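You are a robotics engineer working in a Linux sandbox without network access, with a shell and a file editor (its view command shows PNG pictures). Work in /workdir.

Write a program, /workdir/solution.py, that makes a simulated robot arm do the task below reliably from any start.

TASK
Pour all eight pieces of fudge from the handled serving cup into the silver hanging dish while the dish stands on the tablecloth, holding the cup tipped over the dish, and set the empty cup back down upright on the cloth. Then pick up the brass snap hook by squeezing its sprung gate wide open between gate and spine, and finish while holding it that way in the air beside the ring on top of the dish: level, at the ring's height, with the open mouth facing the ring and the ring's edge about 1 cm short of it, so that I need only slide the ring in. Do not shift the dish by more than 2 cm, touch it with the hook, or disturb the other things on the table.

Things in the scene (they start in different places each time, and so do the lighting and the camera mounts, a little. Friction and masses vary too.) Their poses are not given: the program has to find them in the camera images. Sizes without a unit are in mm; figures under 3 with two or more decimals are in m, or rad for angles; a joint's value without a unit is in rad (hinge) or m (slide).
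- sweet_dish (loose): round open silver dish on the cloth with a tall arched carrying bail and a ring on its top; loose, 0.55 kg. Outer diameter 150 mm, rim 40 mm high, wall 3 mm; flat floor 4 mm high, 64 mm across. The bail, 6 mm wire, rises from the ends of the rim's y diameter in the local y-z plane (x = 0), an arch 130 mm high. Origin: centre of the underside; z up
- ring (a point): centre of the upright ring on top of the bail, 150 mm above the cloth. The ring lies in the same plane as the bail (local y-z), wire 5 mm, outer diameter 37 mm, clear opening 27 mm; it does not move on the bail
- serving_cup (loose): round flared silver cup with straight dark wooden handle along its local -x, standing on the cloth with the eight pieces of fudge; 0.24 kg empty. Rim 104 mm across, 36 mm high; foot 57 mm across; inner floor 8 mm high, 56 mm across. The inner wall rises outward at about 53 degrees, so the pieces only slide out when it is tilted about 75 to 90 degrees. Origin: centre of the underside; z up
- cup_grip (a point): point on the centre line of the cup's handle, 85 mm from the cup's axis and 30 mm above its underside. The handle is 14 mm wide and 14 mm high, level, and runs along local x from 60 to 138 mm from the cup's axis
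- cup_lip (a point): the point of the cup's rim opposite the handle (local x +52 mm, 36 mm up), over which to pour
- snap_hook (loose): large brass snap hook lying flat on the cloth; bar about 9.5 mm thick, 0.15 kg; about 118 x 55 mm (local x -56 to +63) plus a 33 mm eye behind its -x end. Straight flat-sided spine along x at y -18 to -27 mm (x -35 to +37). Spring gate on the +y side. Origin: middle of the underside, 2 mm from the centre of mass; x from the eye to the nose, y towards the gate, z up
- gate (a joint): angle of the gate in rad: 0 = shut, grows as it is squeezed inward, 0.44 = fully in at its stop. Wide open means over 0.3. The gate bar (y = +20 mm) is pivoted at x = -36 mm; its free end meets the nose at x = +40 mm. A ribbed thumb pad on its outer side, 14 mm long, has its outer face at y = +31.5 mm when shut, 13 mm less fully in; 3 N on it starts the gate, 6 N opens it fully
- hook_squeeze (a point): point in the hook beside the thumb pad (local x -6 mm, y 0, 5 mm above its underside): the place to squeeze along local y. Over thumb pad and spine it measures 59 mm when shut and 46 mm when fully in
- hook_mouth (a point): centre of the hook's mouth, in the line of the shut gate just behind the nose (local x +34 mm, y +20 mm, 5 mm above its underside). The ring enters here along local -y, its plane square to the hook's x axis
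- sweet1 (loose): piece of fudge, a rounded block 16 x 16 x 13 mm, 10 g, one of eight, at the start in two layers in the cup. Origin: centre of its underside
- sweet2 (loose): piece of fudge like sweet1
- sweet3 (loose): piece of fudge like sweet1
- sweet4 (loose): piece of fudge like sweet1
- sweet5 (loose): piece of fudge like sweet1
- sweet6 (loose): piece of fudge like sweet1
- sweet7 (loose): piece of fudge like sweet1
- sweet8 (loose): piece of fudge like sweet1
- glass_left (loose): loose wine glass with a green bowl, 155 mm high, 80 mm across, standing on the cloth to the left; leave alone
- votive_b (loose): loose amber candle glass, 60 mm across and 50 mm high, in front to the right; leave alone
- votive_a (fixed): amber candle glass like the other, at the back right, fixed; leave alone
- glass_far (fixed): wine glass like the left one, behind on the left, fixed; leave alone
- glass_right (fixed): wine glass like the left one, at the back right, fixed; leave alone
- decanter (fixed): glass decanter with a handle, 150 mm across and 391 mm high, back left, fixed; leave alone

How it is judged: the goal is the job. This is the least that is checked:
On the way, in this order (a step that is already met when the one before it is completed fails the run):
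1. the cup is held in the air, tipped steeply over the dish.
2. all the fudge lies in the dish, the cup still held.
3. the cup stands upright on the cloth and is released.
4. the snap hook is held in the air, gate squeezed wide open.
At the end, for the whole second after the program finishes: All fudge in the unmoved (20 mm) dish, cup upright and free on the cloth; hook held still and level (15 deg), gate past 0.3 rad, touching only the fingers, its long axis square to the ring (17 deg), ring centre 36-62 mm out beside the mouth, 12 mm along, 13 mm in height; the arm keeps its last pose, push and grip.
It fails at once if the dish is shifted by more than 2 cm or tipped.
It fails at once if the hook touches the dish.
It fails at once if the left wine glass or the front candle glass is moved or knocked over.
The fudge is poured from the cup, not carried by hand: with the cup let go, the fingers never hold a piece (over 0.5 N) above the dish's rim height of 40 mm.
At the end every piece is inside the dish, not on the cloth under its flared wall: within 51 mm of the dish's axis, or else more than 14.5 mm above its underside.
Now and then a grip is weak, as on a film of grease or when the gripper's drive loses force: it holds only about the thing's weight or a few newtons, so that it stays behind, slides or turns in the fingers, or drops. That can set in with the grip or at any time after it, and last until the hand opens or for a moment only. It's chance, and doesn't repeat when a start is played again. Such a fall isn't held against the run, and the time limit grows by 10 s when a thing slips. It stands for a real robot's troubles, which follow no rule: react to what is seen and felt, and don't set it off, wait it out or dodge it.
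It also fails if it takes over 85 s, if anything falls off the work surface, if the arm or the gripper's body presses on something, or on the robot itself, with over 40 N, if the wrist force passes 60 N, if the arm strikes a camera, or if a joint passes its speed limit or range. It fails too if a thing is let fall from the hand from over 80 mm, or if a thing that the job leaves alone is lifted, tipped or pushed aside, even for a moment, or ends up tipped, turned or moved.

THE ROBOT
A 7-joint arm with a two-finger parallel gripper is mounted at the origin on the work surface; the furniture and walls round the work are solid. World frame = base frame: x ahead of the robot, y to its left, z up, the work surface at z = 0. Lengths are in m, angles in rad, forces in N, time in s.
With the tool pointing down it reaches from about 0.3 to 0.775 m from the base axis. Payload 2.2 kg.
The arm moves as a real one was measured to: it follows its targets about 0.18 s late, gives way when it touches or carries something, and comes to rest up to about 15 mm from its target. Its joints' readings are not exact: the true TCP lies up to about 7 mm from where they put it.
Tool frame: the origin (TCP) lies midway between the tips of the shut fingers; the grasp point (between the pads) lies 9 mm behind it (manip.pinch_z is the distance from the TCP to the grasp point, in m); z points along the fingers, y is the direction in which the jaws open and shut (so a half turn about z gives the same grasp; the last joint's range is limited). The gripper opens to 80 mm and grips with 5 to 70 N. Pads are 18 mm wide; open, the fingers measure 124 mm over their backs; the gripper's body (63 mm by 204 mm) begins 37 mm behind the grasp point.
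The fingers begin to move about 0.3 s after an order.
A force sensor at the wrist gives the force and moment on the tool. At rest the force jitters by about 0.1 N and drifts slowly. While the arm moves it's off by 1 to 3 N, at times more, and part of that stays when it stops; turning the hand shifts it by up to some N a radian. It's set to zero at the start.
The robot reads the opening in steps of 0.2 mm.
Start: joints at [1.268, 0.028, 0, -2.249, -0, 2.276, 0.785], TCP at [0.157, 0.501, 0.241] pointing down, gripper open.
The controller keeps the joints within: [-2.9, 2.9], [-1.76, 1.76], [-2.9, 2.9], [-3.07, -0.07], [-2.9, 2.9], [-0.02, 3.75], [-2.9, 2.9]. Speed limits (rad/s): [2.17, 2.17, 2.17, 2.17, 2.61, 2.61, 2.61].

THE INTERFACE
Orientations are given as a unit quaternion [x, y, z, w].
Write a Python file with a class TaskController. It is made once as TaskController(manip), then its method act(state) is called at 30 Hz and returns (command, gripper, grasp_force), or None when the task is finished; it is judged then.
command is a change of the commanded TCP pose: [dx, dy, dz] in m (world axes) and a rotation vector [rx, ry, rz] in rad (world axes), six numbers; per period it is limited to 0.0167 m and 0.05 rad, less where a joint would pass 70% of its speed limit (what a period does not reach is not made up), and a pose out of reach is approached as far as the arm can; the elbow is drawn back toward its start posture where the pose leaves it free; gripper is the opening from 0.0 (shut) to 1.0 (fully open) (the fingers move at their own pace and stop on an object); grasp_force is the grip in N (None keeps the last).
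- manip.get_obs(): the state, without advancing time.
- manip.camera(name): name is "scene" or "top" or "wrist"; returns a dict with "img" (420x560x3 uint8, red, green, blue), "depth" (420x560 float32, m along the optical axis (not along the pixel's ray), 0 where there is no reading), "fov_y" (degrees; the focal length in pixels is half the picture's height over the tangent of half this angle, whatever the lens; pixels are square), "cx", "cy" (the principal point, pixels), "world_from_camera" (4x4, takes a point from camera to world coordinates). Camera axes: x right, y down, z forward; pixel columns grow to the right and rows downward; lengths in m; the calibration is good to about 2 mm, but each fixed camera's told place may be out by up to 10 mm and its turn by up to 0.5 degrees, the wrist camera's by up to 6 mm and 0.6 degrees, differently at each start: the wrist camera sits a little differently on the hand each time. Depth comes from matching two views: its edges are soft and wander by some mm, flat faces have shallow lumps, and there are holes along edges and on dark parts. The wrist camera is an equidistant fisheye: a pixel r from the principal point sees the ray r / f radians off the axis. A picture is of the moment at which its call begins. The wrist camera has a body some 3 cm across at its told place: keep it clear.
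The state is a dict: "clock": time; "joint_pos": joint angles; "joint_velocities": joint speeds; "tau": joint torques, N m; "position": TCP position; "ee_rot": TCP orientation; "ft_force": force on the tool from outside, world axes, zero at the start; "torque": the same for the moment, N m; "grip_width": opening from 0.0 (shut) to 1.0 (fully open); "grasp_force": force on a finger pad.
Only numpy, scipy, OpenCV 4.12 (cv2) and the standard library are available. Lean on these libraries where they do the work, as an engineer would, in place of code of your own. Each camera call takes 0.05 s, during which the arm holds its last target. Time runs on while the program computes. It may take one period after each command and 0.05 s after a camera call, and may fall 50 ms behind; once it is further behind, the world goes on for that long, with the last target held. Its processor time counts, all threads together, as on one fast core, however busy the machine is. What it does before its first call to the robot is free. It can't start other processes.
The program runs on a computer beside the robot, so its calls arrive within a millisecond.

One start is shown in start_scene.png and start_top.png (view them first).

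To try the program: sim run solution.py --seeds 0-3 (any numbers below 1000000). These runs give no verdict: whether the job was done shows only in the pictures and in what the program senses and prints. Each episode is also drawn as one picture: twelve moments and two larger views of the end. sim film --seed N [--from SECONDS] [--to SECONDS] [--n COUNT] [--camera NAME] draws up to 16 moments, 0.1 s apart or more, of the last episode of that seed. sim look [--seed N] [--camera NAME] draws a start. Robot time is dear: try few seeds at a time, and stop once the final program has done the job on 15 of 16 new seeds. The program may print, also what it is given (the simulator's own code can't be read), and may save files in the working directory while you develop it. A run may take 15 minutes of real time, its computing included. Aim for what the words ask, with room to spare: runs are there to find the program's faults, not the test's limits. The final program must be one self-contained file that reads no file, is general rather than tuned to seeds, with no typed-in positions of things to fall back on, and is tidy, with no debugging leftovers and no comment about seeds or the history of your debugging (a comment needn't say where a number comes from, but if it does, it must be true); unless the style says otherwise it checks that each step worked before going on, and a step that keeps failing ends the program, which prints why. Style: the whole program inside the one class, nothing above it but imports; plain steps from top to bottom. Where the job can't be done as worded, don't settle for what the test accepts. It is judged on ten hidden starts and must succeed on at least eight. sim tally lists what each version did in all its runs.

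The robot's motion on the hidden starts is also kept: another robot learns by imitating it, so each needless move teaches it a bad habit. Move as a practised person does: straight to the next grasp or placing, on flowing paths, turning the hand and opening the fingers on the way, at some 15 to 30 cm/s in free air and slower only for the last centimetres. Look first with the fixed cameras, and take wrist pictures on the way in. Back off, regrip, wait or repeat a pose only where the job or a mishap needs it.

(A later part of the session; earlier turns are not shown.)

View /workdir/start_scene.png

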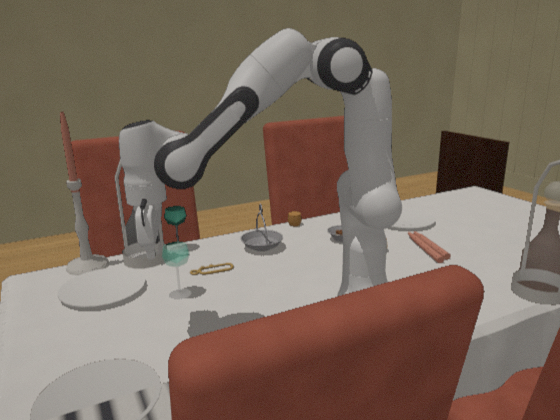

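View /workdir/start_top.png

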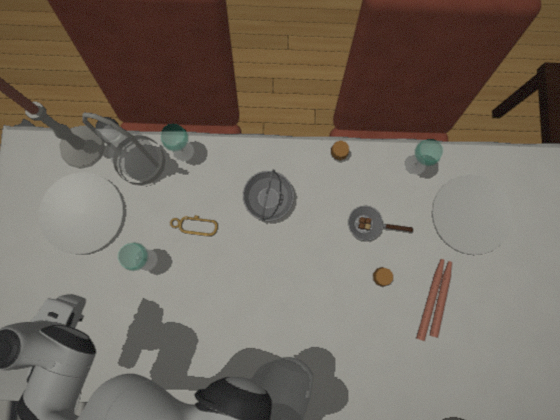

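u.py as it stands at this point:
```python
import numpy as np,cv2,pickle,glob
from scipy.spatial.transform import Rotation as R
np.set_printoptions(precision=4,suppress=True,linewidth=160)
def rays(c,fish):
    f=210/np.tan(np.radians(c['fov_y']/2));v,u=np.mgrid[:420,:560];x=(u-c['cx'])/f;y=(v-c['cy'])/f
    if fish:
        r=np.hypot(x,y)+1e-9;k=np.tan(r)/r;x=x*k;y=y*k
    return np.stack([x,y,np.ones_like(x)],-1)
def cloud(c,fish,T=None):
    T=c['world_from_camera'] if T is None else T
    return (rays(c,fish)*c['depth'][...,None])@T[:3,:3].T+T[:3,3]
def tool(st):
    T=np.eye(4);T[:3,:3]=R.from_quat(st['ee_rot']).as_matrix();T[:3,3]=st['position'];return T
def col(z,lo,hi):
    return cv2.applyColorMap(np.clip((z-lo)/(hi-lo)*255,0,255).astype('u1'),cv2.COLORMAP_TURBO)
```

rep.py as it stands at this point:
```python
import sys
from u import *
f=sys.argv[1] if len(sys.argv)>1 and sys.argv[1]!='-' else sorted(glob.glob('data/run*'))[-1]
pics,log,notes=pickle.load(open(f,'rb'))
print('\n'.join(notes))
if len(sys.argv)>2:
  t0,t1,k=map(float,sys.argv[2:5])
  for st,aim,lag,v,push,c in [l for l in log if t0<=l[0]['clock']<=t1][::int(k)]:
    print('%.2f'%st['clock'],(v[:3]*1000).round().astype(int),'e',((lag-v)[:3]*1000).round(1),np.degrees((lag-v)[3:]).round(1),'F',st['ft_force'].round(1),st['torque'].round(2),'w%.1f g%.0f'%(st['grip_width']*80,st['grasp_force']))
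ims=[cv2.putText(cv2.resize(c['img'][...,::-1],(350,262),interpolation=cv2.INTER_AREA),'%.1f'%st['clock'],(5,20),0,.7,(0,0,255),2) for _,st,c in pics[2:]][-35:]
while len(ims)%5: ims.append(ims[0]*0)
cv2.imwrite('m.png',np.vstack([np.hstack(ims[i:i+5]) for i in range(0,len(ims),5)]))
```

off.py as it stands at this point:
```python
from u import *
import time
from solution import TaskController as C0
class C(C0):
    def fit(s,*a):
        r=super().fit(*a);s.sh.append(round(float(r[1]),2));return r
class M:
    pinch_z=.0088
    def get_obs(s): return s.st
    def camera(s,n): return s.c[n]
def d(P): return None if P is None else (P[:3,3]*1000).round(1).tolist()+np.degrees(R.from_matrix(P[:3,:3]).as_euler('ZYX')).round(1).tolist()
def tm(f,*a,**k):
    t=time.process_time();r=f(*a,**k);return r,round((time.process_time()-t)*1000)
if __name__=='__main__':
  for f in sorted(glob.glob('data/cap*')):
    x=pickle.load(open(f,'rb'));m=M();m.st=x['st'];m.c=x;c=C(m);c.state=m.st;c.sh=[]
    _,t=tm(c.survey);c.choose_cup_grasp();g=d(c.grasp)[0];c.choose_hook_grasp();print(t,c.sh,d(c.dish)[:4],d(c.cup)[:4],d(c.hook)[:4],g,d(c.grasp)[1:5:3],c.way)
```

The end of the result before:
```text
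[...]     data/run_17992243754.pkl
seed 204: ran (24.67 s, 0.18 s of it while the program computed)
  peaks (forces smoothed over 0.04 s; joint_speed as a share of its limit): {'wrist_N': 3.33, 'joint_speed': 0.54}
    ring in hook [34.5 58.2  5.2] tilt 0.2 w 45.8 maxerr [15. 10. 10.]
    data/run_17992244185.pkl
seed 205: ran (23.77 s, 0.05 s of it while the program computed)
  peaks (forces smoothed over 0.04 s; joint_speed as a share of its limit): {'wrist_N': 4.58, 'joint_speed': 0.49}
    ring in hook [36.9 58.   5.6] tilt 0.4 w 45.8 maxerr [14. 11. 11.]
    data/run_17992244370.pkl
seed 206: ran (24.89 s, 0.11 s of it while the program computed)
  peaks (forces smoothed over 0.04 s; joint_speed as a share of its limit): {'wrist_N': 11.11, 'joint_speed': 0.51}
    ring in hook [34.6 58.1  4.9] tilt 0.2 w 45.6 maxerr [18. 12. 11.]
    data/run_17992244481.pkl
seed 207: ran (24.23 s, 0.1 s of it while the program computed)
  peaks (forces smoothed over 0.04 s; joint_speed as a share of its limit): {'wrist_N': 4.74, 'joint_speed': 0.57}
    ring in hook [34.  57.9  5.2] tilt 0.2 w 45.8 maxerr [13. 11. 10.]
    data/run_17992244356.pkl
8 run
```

```bash
cd /workdir; cat > ov.py <<'E'
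import sys
from u import *
# dish picture after the pour, and force / clearance summary, for the last N runs
fs=sorted(glob.glob('data/run*'))[-int(sys.argv[1]):];ims=[]
for f in fs:
  pics,log,notes=pickle.load(open(f,'rb'))
  F=np.array([l[0]['ft_force'] for l in log]);t=np.array([l[0]['clock'] for l in log]);k=np.linalg.norm(F,axis=1).argmax()
  dish=[eval(n.split('fit 3 ')[1].split(']')[0]+']') for n in notes if ' fit 3 ' in n and not n.startswith('0.00')]
  D=np.array(dish[0]);D2=[x for x in dish if np.hypot(x[0]-D[0],x[1]-D[1])<30]
  ring=np.r_[D[:2]/1e3,.15];cam=min(np.linalg.norm(l[3][:3]+tool(l[0])[:3,:3]@[.0664,.0142,-.0916]-ring) for l in log)
  print(f,'maxF',F[k].round(1),'t %.1f'%t[k],'cam-ring %.0f'%(cam*1e3),'dish shift',(np.array(D2[1])-D)[[0,1,3]].round(1),'end %.1f'%t[-1])
  c=[p for p in pics if p[0]=='wrist' and p[1]['grip_width']>.6 and p[1]['clock']>8 and p[1]['position'][2]>.17]
  im=(c[0] if c else pics[-1])[2]['img'][80:380,230:530,::-1];ims.append(cv2.putText(cv2.resize(im,(450,450)),f[-8:-4],(5,20),0,.7,(0,0,255),2))
while len(ims)%4: ims.append(ims[0]*0)
cv2.imwrite('m.png',np.vstack([np.hstack(ims[i:i+4]) for i in range(0,len(ims),4)]))
E
python3 rep.py data/run_17992244481.pkl 16 21 2 | tail -90 | cut -c1-140; python3 ov.py 12
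```

View /workdir/m.png

```text
11.71 fit 6 [586.2, -120.4, 71.2, 82.6, 35.8, 1.3] 0.71 [-92.1, 0.4, 23.2, -0.9, -25.2, 179.9] w 13.3
12.16 fit 6 [577.2, -147.0, 54.9, 79.7, 15.3, -0.5] 0.74 [-92.0, -0.3, 23.2, -0.5, -25.3, -179.9] w 13.3
12.61 fit 6 [565.0, -208.5, 42.2, 82.6, 5.5, 0.6] 0.74 [-91.9, -0.6, 23.2, -0.3, -25.3, -180.0] w 13.3
13.06 fit 6 [544.0, -276.1, 26.3, 87.8, -0.6, -0.3] 0.74 [-92.1, -0.4, 23.4, -0.4, -25.3, 179.9] w 13.3
14.18 fit 6 [541.4, -288.4, 0.7, 89.5, -0.3, -0.2] 0.74 [-92.0, -0.2, 23.5, -0.4, -25.2, -180.0] w 22.6
14.18 route [0.   0.38 1.79 3.1  3.52 4.01 4.39]
16.36 fit 3 [604.0, -16.3, 0.0, 84.2, 0.0, 0.0] 0.96  w 80.0
17.68 fit 3 [517.7, 297.8, 0.0, -63.4, 0.0, 0.0] 1.0  w 80.0
19.52 route [0.   0.3  0.63 1.65 2.34]
20.06 fit 6 [534.9, 293.7, 13.8, -60.1, -0.0, 1.4] 0.76 [-5.7, -4.0, 1.8, 176.0, 0.3, -179.2] w 45.6
20.61 fit 6 [548.6, 224.1, 92.5, -66.1, 0.1, 0.2] 0.76 [-5.8, -4.2, 1.7, 175.8, 0.2, -179.5] w 45.6
21.16 fit 6 [547.5, 103.8, 139.0, -91.8, -0.3, 0.4] 0.76 [-5.7, -4.1, 1.8, 176.0, 0.3, -179.2] w 45.6
21.41 fit 3 [606.0, -15.0, 0.0, 84.5, 0.0, 0.0] 0.44  w 45.6
21.41 fit 6 [545.4, 74.3, 142.8, -96.1, 0.4, -0.1] 0.76 [-5.6, -4.1, 1.9, 176.0, 0.4, -179.7] w 45.6
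23.39 fit 3 [605.0, -15.5, 0.0, 84.5, 0.0, 0.0] 0.63  w 45.6
23.39 fit 6 [550.3, 24.6, 144.9, -95.2, 0.2, 0.1] 0.76 [-5.6, -4.1, 1.8, 175.9, 0.4, -179.5] w 45.6
23.39 fit 3 [605.0, -15.4, 0.0, 84.2, 0.0, 0.0] 0.63  w 45.6
23.39 fit 6 [550.3, 24.3, 144.9, -95.2, 0.1, 0.2] 0.76 [-5.8, -4.1, 1.8, 175.9, 0.3, -179.4] w 45.6
16.02 [527 -91 217] e [ 6.9 -5.2 -1.1] [ 0.3 -0.2  0. ] F [-0.3  0.7  1.4] [0.02 0.03 0.  ] w79.0 g0
16.09 [527 -75 218] e [ 7.  -3.8 -0.7] [ 0.2 -0.1  0.2] F [0.2 0.3 0.5] [-0.01  0.02  0.01] w79.8 g0
16.16 [527 -60 218] e [ 6.7 -1.9 -0.1] [ 0.1 -0.1  0.3] F [ 0.1  0.  -0.3] [-0.02  0.02 -0.01] w80.0 g0
16.23 [528 -44 218] e [6.2 0.  0.5] [-0.  -0.1  0.4] F [ 1.2 -0.8  0. ] [-0.05 -0.04 -0.01] w80.0 g0
16.29 [528 -28 217] e [5.9 1.5 0.6] [-0.  -0.1  0.4] F [ 0.3 -0.1 -1.7] [-0.09 -0.   -0.01] w80.0 g0
16.36 [529   4 215] e [5.9 5.1 0. ] [ 0.6 -0.8  0.6] F [-0.4 -1.4 -0.4] [-0.08 -0.01 -0.  ] w80.0 g0
16.48 [529  22 214] e [ 6.3  1.3 -0.9] [ 0.7 -0.7  0.3] F [ 0.1  1.5 -0.3] [0.07 0.02 0.01] w80.0 g0
16.54 [529  39 213] e [ 6.5  1.4 -2.1] [ 0.6 -0.5  0.4] F [ 0.9 -0.5  0.9] [-0.07  0.02  0.  ] w80.0 g0
16.61 [529  57 210] e [ 6.7  2.4 -2.5] [ 0.5 -0.1  0.2] F [ 1.8 -1.   1.2] [-0.1  -0.03 -0.01] w80.0 g0
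16.68 [528  78 206] e [ 7.8  2.  -1.6] [0.4 0.1 0.1] F [-0.  -0.6  0.2] [-0.05  0.02  0.01] w80.0 g0
16.74 [528  99 200] e [ 9.2  0.6 -0.2] [ 0.3  0.2 -0.1] F [ 0.3  0.  -0.7] [ 0.    0.05 -0.  ] w80.0 g0
16.81 [527 120 195] e [ 9.8 -0.7  0.6] [ 0.3  0.2 -0.2] F [-0.9  1.1 -0.5] [ 0.02  0.06 -0.  ] w80.0 g0
16.88 [528 138 191] e [ 9.2 -1.1  0.6] [ 0.2  0.1 -0.2] F [ 0.7  0.7 -1.2] [0.04 0.04 0.01] w80.0 g0
16.94 [530 156 186] e [ 7.8 -0.5  0.1] [ 0.1  0.1 -0.2] F [-0.   0.6  0.1] [0.01 0.03 0.03] w80.0 g0
17.01 [533 171 182] e [ 6.   0.5 -0.3] [ 0.1  0.1 -0.1] F [-0.   0.4 -0.1] [-0.    0.01  0.01] w80.0 g0
17.07 [535 186 176] e [ 4.4  1.3 -0.4] [ 0.   0.  -0.1] F [0.5 0.2 0.9] [-0.    0.01  0.02] w80.0 g0
17.14 [536 201 170] e [ 3.1  1.4 -0.2] [-0.1 -0.  -0. ] F [-0.4 -1.1  1. ] [-0.01  0.01  0.03] w80.0 g0
17.21 [537 214 164] e [2.3 0.7 0.1] [-0.2 -0.1 -0.1] F [-0.6 -0.5  0.4] [-0.01  0.01  0.04] w80.0 g0
17.27 [538 227 158] e [ 1.7 -0.1  0.4] [-0.3 -0.2 -0.1] F [-0.8 -0.1  0.4] [0.05 0.02 0.02] w80.0 g0
17.34 [539 237 151] e [ 1.1 -0.6  0.5] [-0.3 -0.2 -0.1] F [-0.4  0.3  0.5] [0.05 0.02 0.02] w80.0 g0
17.41 [540 245 145] e [ 0.1 -0.3 -0.1] [-0.3 -0.2 -0. ] F [0.4 0.5 1.4] [0.03 0.01 0.02] w80.0 g0
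17.48 [540 251 137] e [-1.   0.4 -1.3] [-0.3 -0.2  0. ] F [0.1 0.3 1.2] [ 0.02 -0.01  0.02] w80.0 g0
17.54 [540 256 127] e [-1.9  1.4 -2.2] [-0.2 -0.2  0.1] F [ 0.4 -0.3  1.1] [-0.   -0.03  0.01] w80.0 g0
17.61 [538 260 114] e [-2.2  2.2 -2. ] [-0.1 -0.1  0.2] F [1.1 0.5 0.8] [-0.02 -0.02  0.01] w80.0 g0
17.68 [534 267  88] e [-1.9  3.3 -1. ] [ 0.5 -0.6  0.2] F [0.5 0.  1.3] [-0.01 -0.02 -0.01] w80.0 g0
17.79 [530 271  74] e [-0.5  2.8  3.4] [ 0.5 -0.7  0.1] F [ 0.1 -0.6  0.6] [-0.04  0.06  0.02] w80.0 g0
17.86 [528 275  62] e [0.2 2.4 5.6] [ 0.4 -0.7  0.1] F [ 0.2 -0.2 -0.5] [-0.05  0.03  0.03] w80.0 g0
17.93 [526 280  53] e [0.1 1.8 5.9] [ 0.2 -0.5  0.1] F [-0.4 -0.4 -0.6] [-0.04  0.03  0.02] w80.0 g0
17.99 [525 285  46] e [-0.3  1.4  4.8] [ 0.  -0.4  0.1] F [-0.  -0.3 -0.2] [-0.04  0.    0.01] w80.0 g0
18.06 [523 290  40] e [-0.6  0.9  3.1] [-0.  -0.2  0.1] F [ 0.1 -0.4  0.1] [-0.04  0.01  0.02] w80.0 g0
18.12 [521 295  35] e [-0.5  0.1  1.4] [ 0.  -0.1  0. ] F [-0.   0.2 -0.6] [-0.02  0.02  0.  ] w80.0 g0
18.19 [519 299  30] e [-0.2 -0.7  0. ] [ 0.1 -0.  -0. ] F [0.2 0.6 0.7] [0.01 0.04 0.  ] w80.0 g0
18.26 [518 303  26] e [ 0.2 -1.5 -0.9] [ 0.2  0.  -0.1] F [0.2 0.5 0.4] [0.03 0.05 0.01] w80.0 g0
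18.32 [517 305  22] e [ 0.2 -1.6 -1.4] [ 0.3  0.1 -0.2] F [0.  0.4 0.3] [0.03 0.06 0.02] w80.0 g0
18.39 [517 305  18] e [-0.2 -0.9 -1.7] [ 0.4  0.1 -0.2] F [ 0.2 -0.2 -0.2] [0.   0.04 0.01] w80.0 g0
18.46 [517 304  14] e [-0.9  0.3 -1.6] [ 0.4  0.2 -0.2] F [ 0.1 -0.1 -0.3] [-0.02  0.01  0.01] w80.0 g0
18.52 [518 304  11] e [-1.6  1.5 -1.2] [ 0.5  0.2 -0.1] F [ 0.2 -0.4 -0.1] [-0.04  0.   -0.01] w80.0 g0
18.59 [518 303   7] e [-2.   2.3 -0.5] [ 0.5  0.2 -0.1] F [-0.1 -0.6  0. ] [-0.04  0.02 -0.01] w80.0 g0
18.66 [518 303   5] e [-2.1  2.5  0.3] [ 0.5  0.2 -0.1] F [ 0.6 -0.6  0.1] [-0.02  0.02 -0.01] w80.0 g0
18.73 [518 303   3] e [-2.1  2.3  0.7] [ 0.5  0.2 -0.1] F [ 0.  -0.7  0.2] [-0.04  0.03  0.02] w80.0 g0
18.79 [518 304   2] e [-1.9  1.7  0.6] [ 0.5  0.2 -0. ] F [ 0.3 -0.8  0.5] [-0.03  0.03  0.  ] w80.0 g0
18.86 [518 304   2] e [-1.7  0.9  0.1] [0.4 0.2 0.1] F [ 0.2 -0.9  0.3] [-0.04  0.03  0.03] w80.0 g0
18.93 [518 305   3] e [-1.6  0.2 -0.2] [0.3 0.2 0.3] F [ 0.4 -0.6  0.6] [-0.03  0.01  0.01] w80.0 g0
18.99 [518 306   3] e [-1.4 -0.3 -0.3] [0.3 0.2 0.5] F [-0.1 -0.3  0.5] [-0.02  0.03  0.02] w80.0 g0
19.06 [517 306   3] e [-1.2 -0.6 -0.3] [0.2 0.1 0.6] F [ 0.1 -0.3  0.1] [-0.02  0.02  0.  ] w80.0 g0
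19.12 [517 306   2] e [-1.  -0.7 -0.2] [0.2 0.1 0.7] F [ 0.2 -0.2  0.5] [-0.02  0.03  0.01] w76.6 g0
19.19 [517 306   2] e [-0.9 -0.8 -0.2] [0.2 0.1 0.8] F [ 0.4 -0.4  0.2] [-0.03  0.02 -0.01] w70.8 g0
19.26 [517 306   2] e [-0.9 -0.9 -0.1] [0.2 0.1 0.9] F [ 0.5 -0.2  0.3] [-0.02  0.02 -0.  ] w64.5 g0
19.32 [517 306   2] e [-0.8 -1.  -0.1] [0.1 0.1 0.8] F [-0.6 -0.8  0.4] [-0.23  0.17 -0.13] w57.7 g4
19.39 [517 306   2] e [-0.9 -0.9 -0. ] [0.1 0.  0.7] F [-0.5 -0.8  1.3] [-0.14  0.17 -0.  ] w51.4 g6
19.46 [517 306   2] e [-1.  -0.8  0. ] [0.1 0.  0.6] F [ 0.1 -0.6  1.5] [-0.03  0.03 -0.  ] w45.8 g30
19.52 [517 306   2] e [-1.  -0.8  0.1] [0.  0.  0.5] F [-0.5 -1.2  2.3] [-0.17  0.19  0.01] w45.6 g30
19.59 [517 306   2] e [-1.  -0.9  0.2] [0.  0.  0.5] F [-0.7 -1.2  4. ] [-0.2   0.25  0.01] w45.6 g30
19.66 [517 306   2] e [-0.9 -1.2  0.6] [0.  0.  0.5] F [-0.9 -1.2  3.3] [-0.14  0.25  0.02] w45.6 g30
19.73 [517 306   2] e [-0.5 -1.8  1.7] [-0.   0.   0.4] F [-0.5 -0.1  0.9] [0.07 0.13 0.02] w45.6 g30
19.79 [518 306   2] e [-0.1 -2.6  3.6] [-0.1  0.   0.3] F [-0.3  0.2 -1.7] [0.02 0.05 0.  ] w45.6 g30
19.86 [519 304   3] e [-0.2 -2.6  6.2] [-0.1  0.   0.2] F [-0.8  0.3 -2.4] [-0.02  0.07  0.  ] w45.6 g30
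19.93 [522 302   5] e [-1.3 -2.4  8.5] [-0.1  0.2  0.2] F [-0.1  0.5 -2.8] [-0.05  0.07 -0.01] w45.6 g30
19.99 [525 299   9] e [-2.9 -2.7 10.1] [-0.   0.5  0.2] F [ 0.3  0.2 -2.8] [-0.05  0.03  0.  ] w45.6 g30
20.06 [531 294  23] e [-5.1 -4.9 11. ] [0.1 0.6 0.1] F [-0.3  1.  -3.2] [-0.03  0.03  0.  ] w45.6 g30
20.18 [535 291  34] e [-7.2 -5.3  6.8] [0.2 0.6 0.1] F [ 0.2  0.1 -1.5] [-0.01 -0.02  0.01] w45.6 g30
20.24 [539 287  46] e [-8.8 -5.8  2.8] [0.2 0.6 0. ] F [ 0.   1.5 -1.6] [ 0.05 -0.03  0.  ] w45.6 g30
20.31 [541 280  59] e [-9.3 -5.4 -1. ] [ 0.2  0.5 -0.1] F [ 1.3  0.7 -0.9] [ 0.07 -0.03 -0.  ] w45.6 g30
20.38 [542 271  69] e [-8.7 -4.2 -3.5] [ 0.2  0.3 -0.2] F [ 0.7  0.1 -2. ] [ 0.04 -0.01  0.02] w45.6 g30
20.44 [543 260  78] e [-7.6 -2.5 -4.3] [ 0.2  0.2 -0.2] F [ 0.3  0.9 -1. ] [ 0.03 -0.01  0.01] w45.6 g30
20.51 [543 248  85] e [-6.2 -0.8 -3.8] [ 0.2  0.1 -0.4] F [ 1.2  0.5 -1.7] [ 0.03  0.   -0.02] w45.6 g30
20.57 [542 235  91] e [-4.8  0.9 -2.5] [ 0.2 -0.1 -0.8] F [ 0.6  0.8 -1.9] [-0.    0.02  0.01] w45.6 g30
20.69 [543 209 102] e [-3.1  2.7  0.1] [ 0.1 -0.2 -1.7] F [ 0.3 -0.5 -1.3] [-0.12  0.   -0.01] w45.6 g30
20.76 [543 196 107] e [-2.6  4.5 -0.1] [ 0.1 -0.2 -1.9] F [-0.4  0.  -0.8] [-0.03  0.    0.04] w45.6 g30
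20.82 [543 184 113] e [-1.8  3.4  0.4] [ 0.2 -0.1 -1.7] F [-0.7  0.9 -2. ] [0.08 0.01 0.01] w45.6 g30
20.89 [543 169 119] e [-1.   2.8  0.6] [ 0.3 -0.1 -1. ] F [-0.1  0.4 -2. ] [ 0.06  0.02 -0.02] w45.6 g30
20.96 [543 153 125] e [-0.6  3.8 -0. ] [ 0.4 -0.1 -0.5] F [-0.6 -0.1 -2.1] [-0.02  0.02  0.01] w45.6 g30
data/run_17992240588.pkl maxF [-1.1 -0.7 -4.7] t 8.6 cam-ring 48 dish shift [ 0.1 -0.2  0. ] end 22.0
data/run_17992241374.pkl maxF [ 0.2 -1.4 -4.1] t 9.2 cam-ring 47 dish shift [ 0.2 -0.1  0.3] end 21.9
data/run_17992241970.pkl maxF [ 1.2  6.  -6.5] t 10.8 cam-ring 49 dish shift [-0.1 -0.5 -0.1] end 23.0
data/run_17992242650.pkl maxF [ 0.8  2.9 -3.4] t 10.4 cam-ring 47 dish shift [ 0.1  0.  -0.1] end 20.9
data/run_17992243596.pkl maxF [-0.8  1.8 -6. ] t 10.5 cam-ring 45 dish shift [ 0.3  0.  -0.6] end 22.5
data/run_17992243660.pkl maxF [0.8 4.2 1. ] t 3.4 cam-ring 48 dish shift [ 0.3  0.2 -0.3] end 23.1
data/run_17992243754.pkl maxF [ 0.3  1.3 -4.3] t 7.3 cam-ring 48 dish shift [ 0.  -0.3  0. ] end 22.0
data/run_17992243779.pkl maxF [ 0.8  2.4 -5.4] t 7.5 cam-ring 49 dish shift [-0.3 -0.9  0. ] end 22.7
data/run_17992244185.pkl maxF [ 0.1  0.4 -4. ] t 8.6 cam-ring 48 dish shift [ 0.2 -0.4  0.1] end 23.1
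data/run_17992244356.pkl maxF [ 0.2  6.1 -7.7] t 10.8 cam-ring 46 dish shift [-0.1 -0.2 -0.4] end 22.8
data/run_17992244370.pkl maxF [-1.4 -2.3 -5.2] t 6.9 cam-ring 49 dish shift [ 0.1 -0.1  0.3] end 22.3
data/run_17992244481.pkl maxF [-9.5  5.2  4.8] t 5.0 cam-ring 49 dish shift [ 0.4 -0.2  0.2] end 23.4
```

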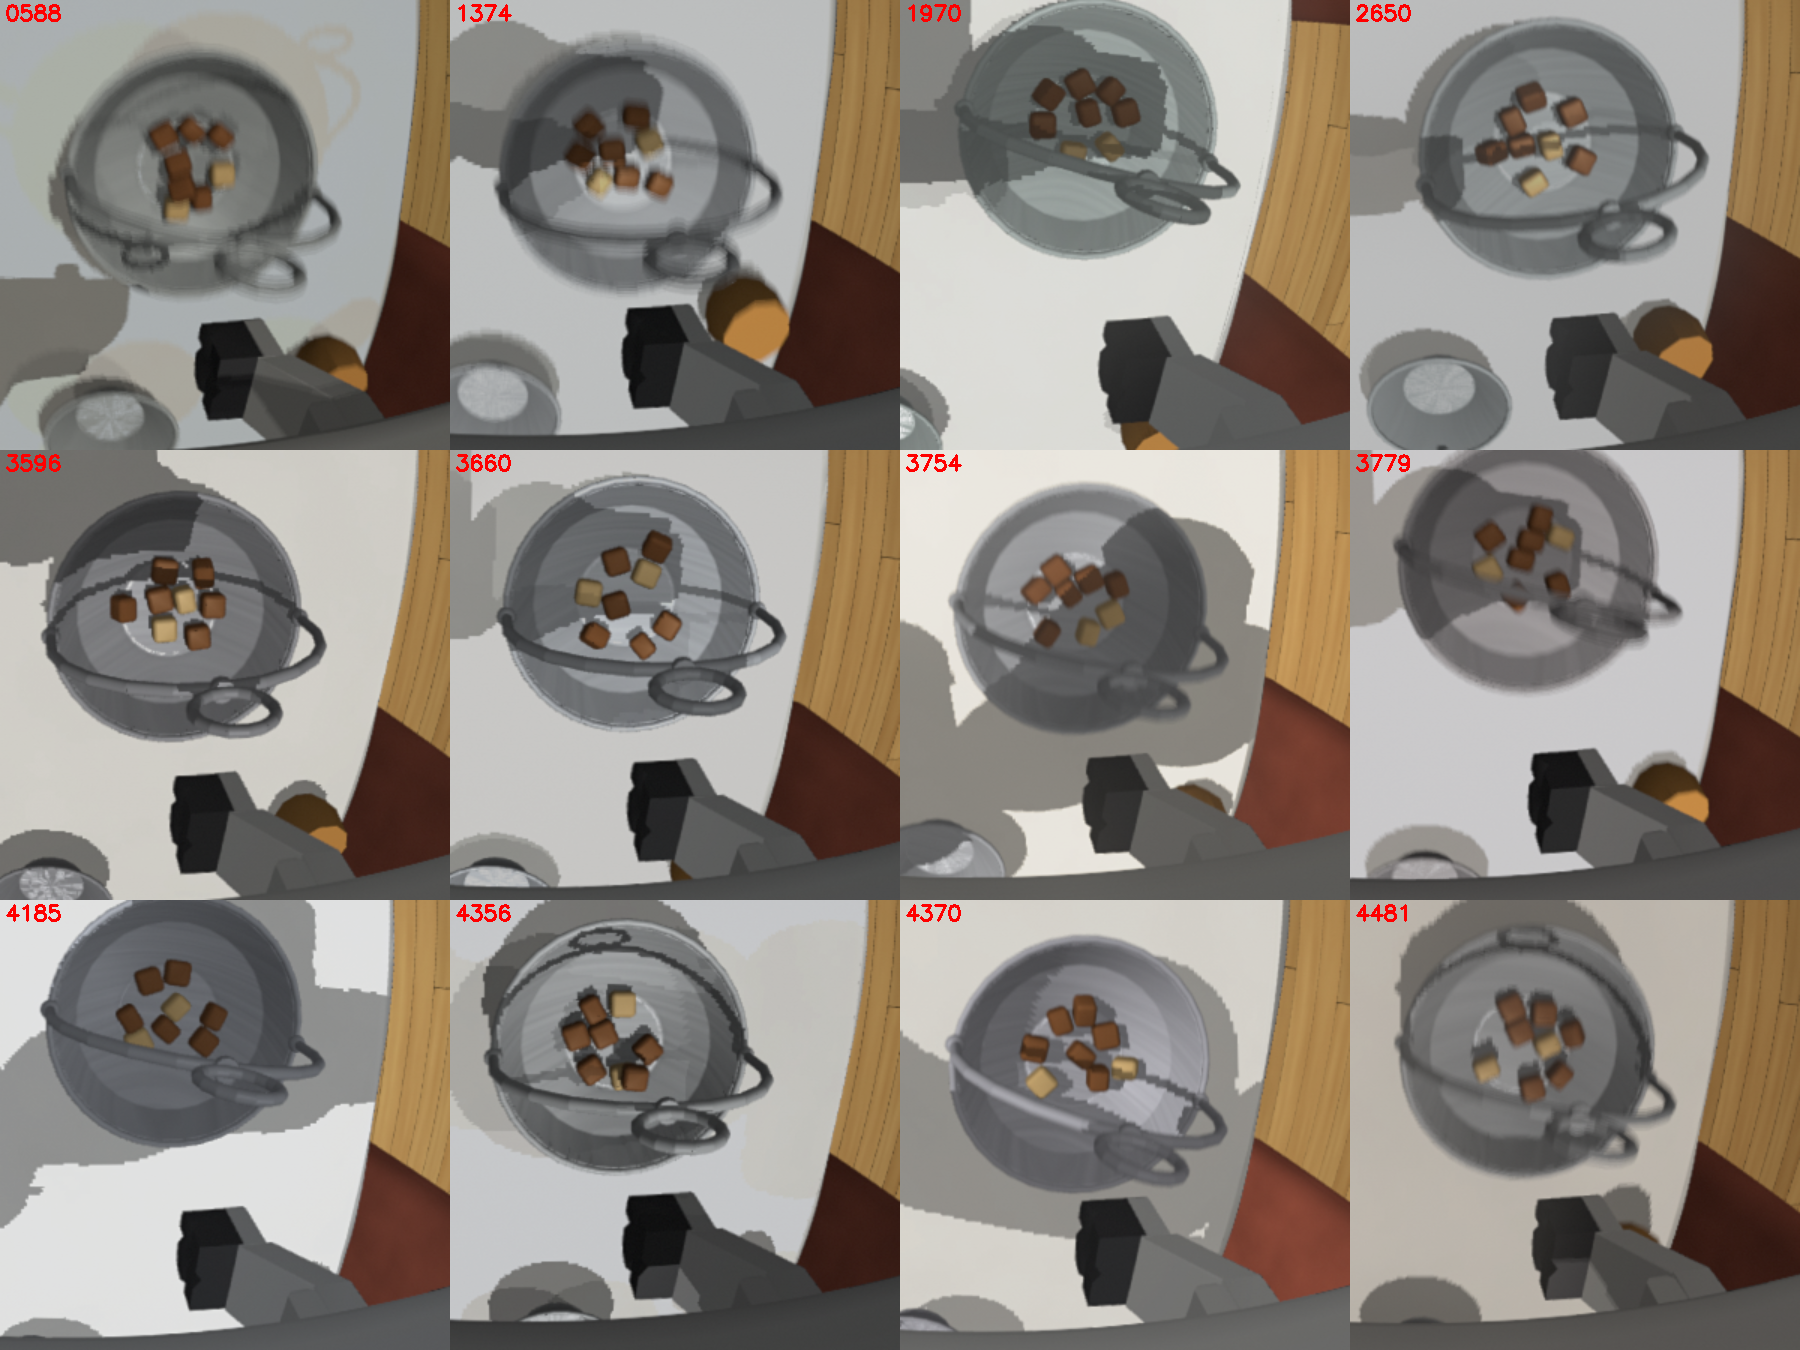

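```bash
cd /workdir; python3 rep.py data/run_17992244481.pkl 4.3 7.6 2 | grep " e \[" | cut -c1-130;  python3 rep.py data/run_17992244481.pkl 13 15.3 3 | grep " e \[" | cut -c1-130; cat > ob.py <<'E'
from off import *
pics,log,notes=pickle.load(open('data/run_17992244481.pkl','rb'));m=M();m.st=pics[0][1];m.c={'top':pics[1][2],'wrist':pics[0][2]};c=C(m);c.state=m.st;c.sh=[];c.survey()
print(d(c.cup));O=c.obstacles;O=O[(O[:,1]<-.35)&(O[:,0]>.58)&(O[:,2]>.1)];print(O.min(0),O.max(0),np.median(O,0))
E
python3 ob.py; sim film --seed 206 --from 4.6 --to 5.6 --n 4 --camera top
```

```text
4.31 [ 542 -301  172] e [-0.1  0.2  1.7] [ 0.1 -0.4 -0.1] F [0.2 0.3 0.8] [-0.67  0.05 -0.02] w26.9 g0
4.38 [ 543 -311  168] e [-0.5  0.4  2. ] [ 0.  -0.4 -0.2] F [-0.3 -0.3  0.6] [-0.69  0.06 -0.02] w26.9 g0
4.44 [ 544 -319  163] e [-1.3  0.2  1.7] [-0.1 -0.3 -0.1] F [ 0.9 -0.9  0.3] [-0.69  0.06 -0.02] w26.9 g0
4.51 [ 546 -327  159] e [-2.2 -0.5  0.7] [-0.2 -0.  -0.1] F [0.  0.1 0.8] [-0.67  0.05 -0.  ] w26.9 g0
4.58 [ 546 -333  153] e [-2.9 -1.7 -0.8] [-0.3  0.1 -0.1] F [ 0.2 -0.1  0.7] [-0.66  0.04 -0.01] w26.9 g0
4.64 [ 546 -338  145] e [-3.  -3.1 -2.1] [-0.6  0.2 -0. ] F [-0.3  0.7  0.3] [-0.64  0.05 -0.02] w26.9 g0
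4.71 [ 546 -344  136] e [-2.6 -4.3 -2.9] [-0.9  0.2  0. ] F [1.  0.2 1.2] [-0.61  0.07 -0.01] w26.9 g0
4.83 [ 545 -354  116] e [-2.1 -4.5 -3.9] [-1.6  1.1 -0.1] F [0.6 0.8 0.4] [-0.71  0.06 -0.01] w26.9 g0
4.89 [ 544 -360  103] e [-1.8 -3.6 -1.5] [-1.6  1.  -0. ] F [0.2 0.3 0.3] [-0.62  0.04  0.01] w26.9 g0
4.96 [ 542 -365   89] e [-0.4 -2.5  0.5] [-1.3  0.6 -0.1] F [-9.5  5.2  4.8] [0.19 1.04 1.  ] w26.9 g0
5.03 [ 538 -370   76] e [ 2.8 -2.1  2.5] [-1.1 -0.  -0.3] F [-3.8  0.5  0.7] [-0.56  0.44  0.26] w26.9 g0
5.09 [ 537 -374   65] e [ 3.  -0.7  4.1] [-0.8 -0.2 -0.2] F [-2.1 -0.3 -0.5] [-0.71  0.18  0.06] w26.9 g0
5.16 [ 537 -377   55] e [1.5 0.2 5.3] [-0.5 -0.2 -0.2] F [-2.1  0.1 -0.1] [-0.68  0.34  0.14] w26.9 g0
5.22 [ 538 -378   48] e [0.2 0.2 5.6] [-0.3 -0.1 -0.2] F [-0.8  0.4  0.1] [-0.67  0.23  0.08] w26.9 g0
5.29 [ 539 -378   42] e [-0.8 -0.1  4.8] [-0.2 -0.  -0.3] F [-1.5  0.1  0.1] [-0.65  0.24  0.1 ] w26.9 g0
5.36 [ 539 -379   39] e [-1.7 -0.3  3. ] [-0.1  0.1 -0.5] F [-0.7  0.7 -0.4] [-0.66  0.12  0.03] w26.9 g0
5.42 [ 540 -379   36] e [-2.6 -0.4  1. ] [ 0.   0.2 -0.6] F [-0.1  1.   0.6] [-0.63  0.1  -0.  ] w26.9 g0
5.49 [ 540 -379   33] e [-3.2 -0.4 -0.6] [ 0.   0.3 -0.8] F [ 0.3 -0.   0.5] [-0.63  0.03 -0.01] w26.9 g0
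5.56 [ 541 -379   31] e [-3.4 -0.3 -1.4] [ 0.1  0.4 -0.9] F [0.3 0.5 0.8] [-0.63  0.03 -0.01] w26.9 g0
5.62 [ 540 -379   28] e [-3.  -0.1 -1.3] [ 0.   0.4 -1. ] F [-0.1  0.5  0.8] [-0.64  0.05  0.01] w26.9 g0
5.69 [ 539 -379   26] e [-2.3  0.1 -0.9] [ 0.   0.4 -1. ] F [ 0.4  0.3 -0. ] [-0.66  0.05  0.01] w26.9 g0
5.76 [ 539 -380   25] e [-1.7  0.3 -0.6] [-0.   0.4 -1. ] F [-0.1  0.   0.2] [-0.65  0.06  0.01] w26.9 g0
5.83 [ 538 -380   24] e [-1.3  0.6 -0.7] [-0.1  0.3 -0.9] F [ 0.   0.7 -0. ] [-0.66  0.05  0.  ] w26.9 g0
5.89 [ 538 -380   24] e [-1.2  0.9 -0.9] [-0.1  0.3 -0.7] F [-0.2  0.7  0.3] [-0.64  0.05 -0.01] w26.9 g0
5.96 [ 538 -380   24] e [-1.2  1.  -0.9] [-0.   0.2 -0.6] F [-0.3  0.9  0.3] [-0.65  0.06  0.  ] w26.9 g0
6.03 [ 538 -380   24] e [-1.3  1.  -0.9] [-0.   0.2 -0.4] F [-0.3  0.7  0.3] [-0.66  0.05  0.  ] w26.9 g0
6.09 [ 539 -380   24] e [-1.4  1.  -0.8] [ 0.   0.1 -0.3] F [-0.2  0.6  0.2] [-0.65  0.04 -0.  ] w25.9 g0
6.16 [ 539 -380   24] e [-1.5  0.9 -0.7] [ 0.   0.1 -0.3] F [0.2 0.4 0. ] [-0.65  0.04  0.  ] w20.9 g0
6.22 [ 539 -380   24] e [-1.6  0.9 -0.6] [ 0.   0.1 -0.2] F [-0.1  0.3  0.3] [-0.66  0.06  0.01] w14.5 g0
6.29 [ 538 -380   24] e [-1.4  1.  -0.6] [ 0.   0.  -0.1] F [-0.   0.5  1. ] [-0.56  0.08  0.01] w13.3 g70
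6.36 [ 538 -380   24] e [-1.4  1.  -0.5] [ 0.   0.  -0.1] F [-0.1  0.6  1.2] [-0.54  0.09  0.03] w13.3 g70
6.42 [ 538 -380   24] e [-1.4  1.  -0.2] [-0.   0.  -0.1] F [-0.2  0.5  1.2] [-0.54  0.1   0.03] w13.3 g70
6.49 [ 538 -380   24] e [-1.4  1.   0.8] [-0.   0.  -0.1] F [-0.   0.6  1.1] [-0.56  0.09  0.04] w13.3 g70
6.56 [ 538 -380   24] e [-1.4  1.   2.8] [-0.   0.  -0.1] F [-0.2  0.8 -0.1] [-0.63  0.07  0.02] w13.3 g70
6.62 [ 539 -381   24] e [-1.5  1.1  5.3] [-0.  -0.  -0.1] F [ 0.1  0.3 -2.1] [-0.97  0.06  0.  ] w13.3 g70
6.69 [ 539 -381   26] e [-1.7  1.7  7.6] [ 0.1 -0.  -0. ] F [-0.1  0.4 -3.2] [-1.2   0.08 -0.  ] w13.3 g70
6.76 [ 541 -383   33] e [-3.4  4.3  8.8] [ 0.5  0.2 -0. ] F [ 0.2  0.3 -3.9] [-1.22  0.09  0.01] w13.3 g70
6.88 [ 540 -384   37] e [-2.3  6.1  8.2] [ 0.6  0.1 -0.1] F [-3.6  0.4 -4.4] [-1.22  0.75  0.31] w13.3 g70
6.94 [ 539 -383   40] e [-1.1  8.   7.8] [ 0.4  0.  -0. ] F [-3.8 -0.5 -4.5] [-1.36  0.75  0.22] w13.3 g70
7.01 [ 539 -380   45] e [-0.1  8.7  6.8] [ 0.1 -0.1  0.1] F [-4.4 -0.9 -3.6] [-1.37  0.75  0.2 ] w13.3 g70
7.08 [ 540 -373   50] e [0.9 8.6 5.1] [-0.4 -0.3  0.1] F [-6.9 -1.2 -3.5] [-1.3   0.94  0.27] w13.3 g70
7.14 [ 541 -365   55] e [1.5 8.4 3.5] [-0.8 -0.4  0.2] F [-7.8 -0.5 -3. ] [-1.27  1.1   0.25] w13.3 g70
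7.21 [ 546 -347   62] e [0.4 8.6 1.7] [-1.  -0.3  0. ] F [-7.5  0.5 -2.8] [-1.23  1.08  0.29] w13.3 g70
7.33 [ 553 -334   67] e [-4.1  4.5 -0.4] [-0.7  0.1 -0.2] F [ 1.   0.  -2.5] [-1.1   0.12  0.03] w13.3 g70
7.39 [ 559 -320   71] e [-8.7  1.  -2.1] [-0.4  0.5 -0.4] F [ 1.1 -0.5 -1.8] [-1.11  0.07 -0.05] w13.3 g70
7.46 [ 565 -304   75] e [-11.3  -3.   -2.9] [-0.2  0.6 -0.3] F [ 1.   1.6 -1.9] [-1.    0.04 -0.07] w13.3 g70
7.53 [ 567 -288   78] e [-11.5  -6.8  -2.7] [-0.1  0.5 -0.3] F [ 2.7  0.6 -2.7] [-0.9   0.06 -0.06] w13.3 g70
7.59 [ 568 -274   81] e [-9.8 -9.2 -2.2] [-0.1  0.3 -0.3] F [ 0.3  1.8 -2.2] [-0.83  0.1  -0.04] w13.3 g70
13.03 [ 541 -365   51] e [-0.6 -0.8 -0.4] [-1.1  0.5  0.2] F [-1.1 -0.  -2. ] [-1.04  0.23  0.1 ] w13.3 g70
13.18 [ 540 -377   42] e [-2.   0.9  1.1] [-0.9  0.6  0.2] F [-2.6 -0.5 -1.9] [-1.1   0.38  0.19] w13.3 g70
13.28 [ 541 -378   36] e [-3.  -0.1  1.5] [-0.7  0.5  0.1] F [-0.4 -0.1 -1.8] [-1.11  0.15  0.02] w13.3 g70
13.38 [ 542 -377   31] e [-3.9 -2.7  0.8] [-0.8  0.2 -0.2] F [ 0.1  1.  -1.5] [-1.03  0.06 -0.02] w13.3 g70
13.47 [ 542 -376   27] e [-4.3 -3.6  0.2] [-0.7 -0.  -0.4] F [ 0.3  0.9 -1.6] [-1.03  0.03 -0.02] w13.3 g70
13.57 [ 542 -377   24] e [-4.  -2.9  0.5] [-0.5 -0.1 -0.4] F [ 0.2  1.1 -1.8] [-1.07  0.05 -0.01] w13.3 g70
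13.68 [ 541 -378   23] e [-3.8 -2.1  0.1] [-0.3 -0.  -0.4] F [-0.1  1.2 -0.5] [-0.71  0.08 -0.01] w13.3 g70
13.78 [ 541 -379   23] e [-3.7 -1.2 -0.7] [-0.3  0.1 -0.4] F [ 0.4  1.  -0.8] [-0.75  0.04 -0.04] w13.3 g70
13.88 [ 541 -380   23] e [-3.3 -0.2 -1. ] [-0.2  0.1 -0.3] F [-0.1  0.7 -0.8] [-0.78  0.05 -0.03] w13.3 g70
13.97 [ 541 -381   23] e [-3.1  0.3 -1.2] [-0.2  0.1 -0.3] F [ 0.4  0.6 -0.9] [-0.85  0.04 -0.04] w13.3 g70
14.07 [ 540 -381   23] e [-3.   0.4 -1.4] [-0.2  0.1 -0.4] F [ 0.2  0.6 -0. ] [-0.65  0.08 -0.  ] w14.5 g0
14.18 [ 541 -381   24] e [-3.2  0.2 -1.8] [-0.2  0.1 -0.4] F [0.5 0.4 0.2] [-0.67  0.04 -0.02] w22.6 g0
14.32 [ 541 -381   24] e [-3.   0.4 -0.5] [-0.3  0.1 -0.5] F [0.  0.7 0. ] [-0.66  0.06 -0.01] w26.9 g0
14.43 [ 541 -381   25] e [-2.9  0.8  3.5] [-0.2  0.2 -0.4] F [-0.2  0.3 -0.6] [-0.68  0.08  0.01] w26.9 g0
14.53 [ 542 -382   32] e [-2.8  2.1  6.8] [ 0.   0.4 -0.5] F [-5.9  2.4 -3.2] [-0.62  0.96  0.41] w26.9 g0
14.62 [ 539 -384   41] e [0.9 3.8 8.7] [-0.2 -0.1 -0.6] F [-7.9  1.3 -5. ] [-0.82  1.4   0.52] w26.9 g0
14.72 [ 537 -386   55] e [3.1 7.1 6.8] [-0.5 -0.2 -0.7] F [-10.5   0.9  -3.5] [-0.73  1.6   0.71] w26.9 g0
14.82 [ 536 -385   70] e [ 4.5 10.6  4.4] [-0.6 -0.3 -0.4] F [-9.8 -0.5 -2.5] [-0.93  1.78  0.55] w26.9 g0
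14.93 [ 539 -378   87] e [ 0.7 11.5  0.6] [-1.   0.2 -0.2] F [-6.9 -0.8 -0.2] [-0.64  1.02  0.43] w26.9 g0
15.03 [ 548 -362  107] e [-8.7  8.6 -5.2] [-1.   0.9 -0.3] F [ 1.2 -0.7 -0.1] [-0.71  0.04 -0.03] w26.9 g0
15.12 [ 556 -339  124] e [-16.7   3.2  -8.1] [-0.5  1.2 -0.5] F [ 0.5 -1.1  0.4] [-0.59 -0.04 -0.05] w26.9 g0
15.22 [ 557 -313  138] e [-18.1  -2.5  -7. ] [-0.2  0.7 -0.7] F [ 1.3  0.4 -0. ] [-0.46 -0.04 -0.04] w26.9 g0
[538.6, -286.2, 0.0, 89.0, 0.0, 0.0]
[ 0.6373 -0.4499  0.1042] [ 0.6943 -0.3812  0.15  ] [ 0.6571 -0.4084  0.1371]
picture: /workdir/pics/part_1_206.png
```

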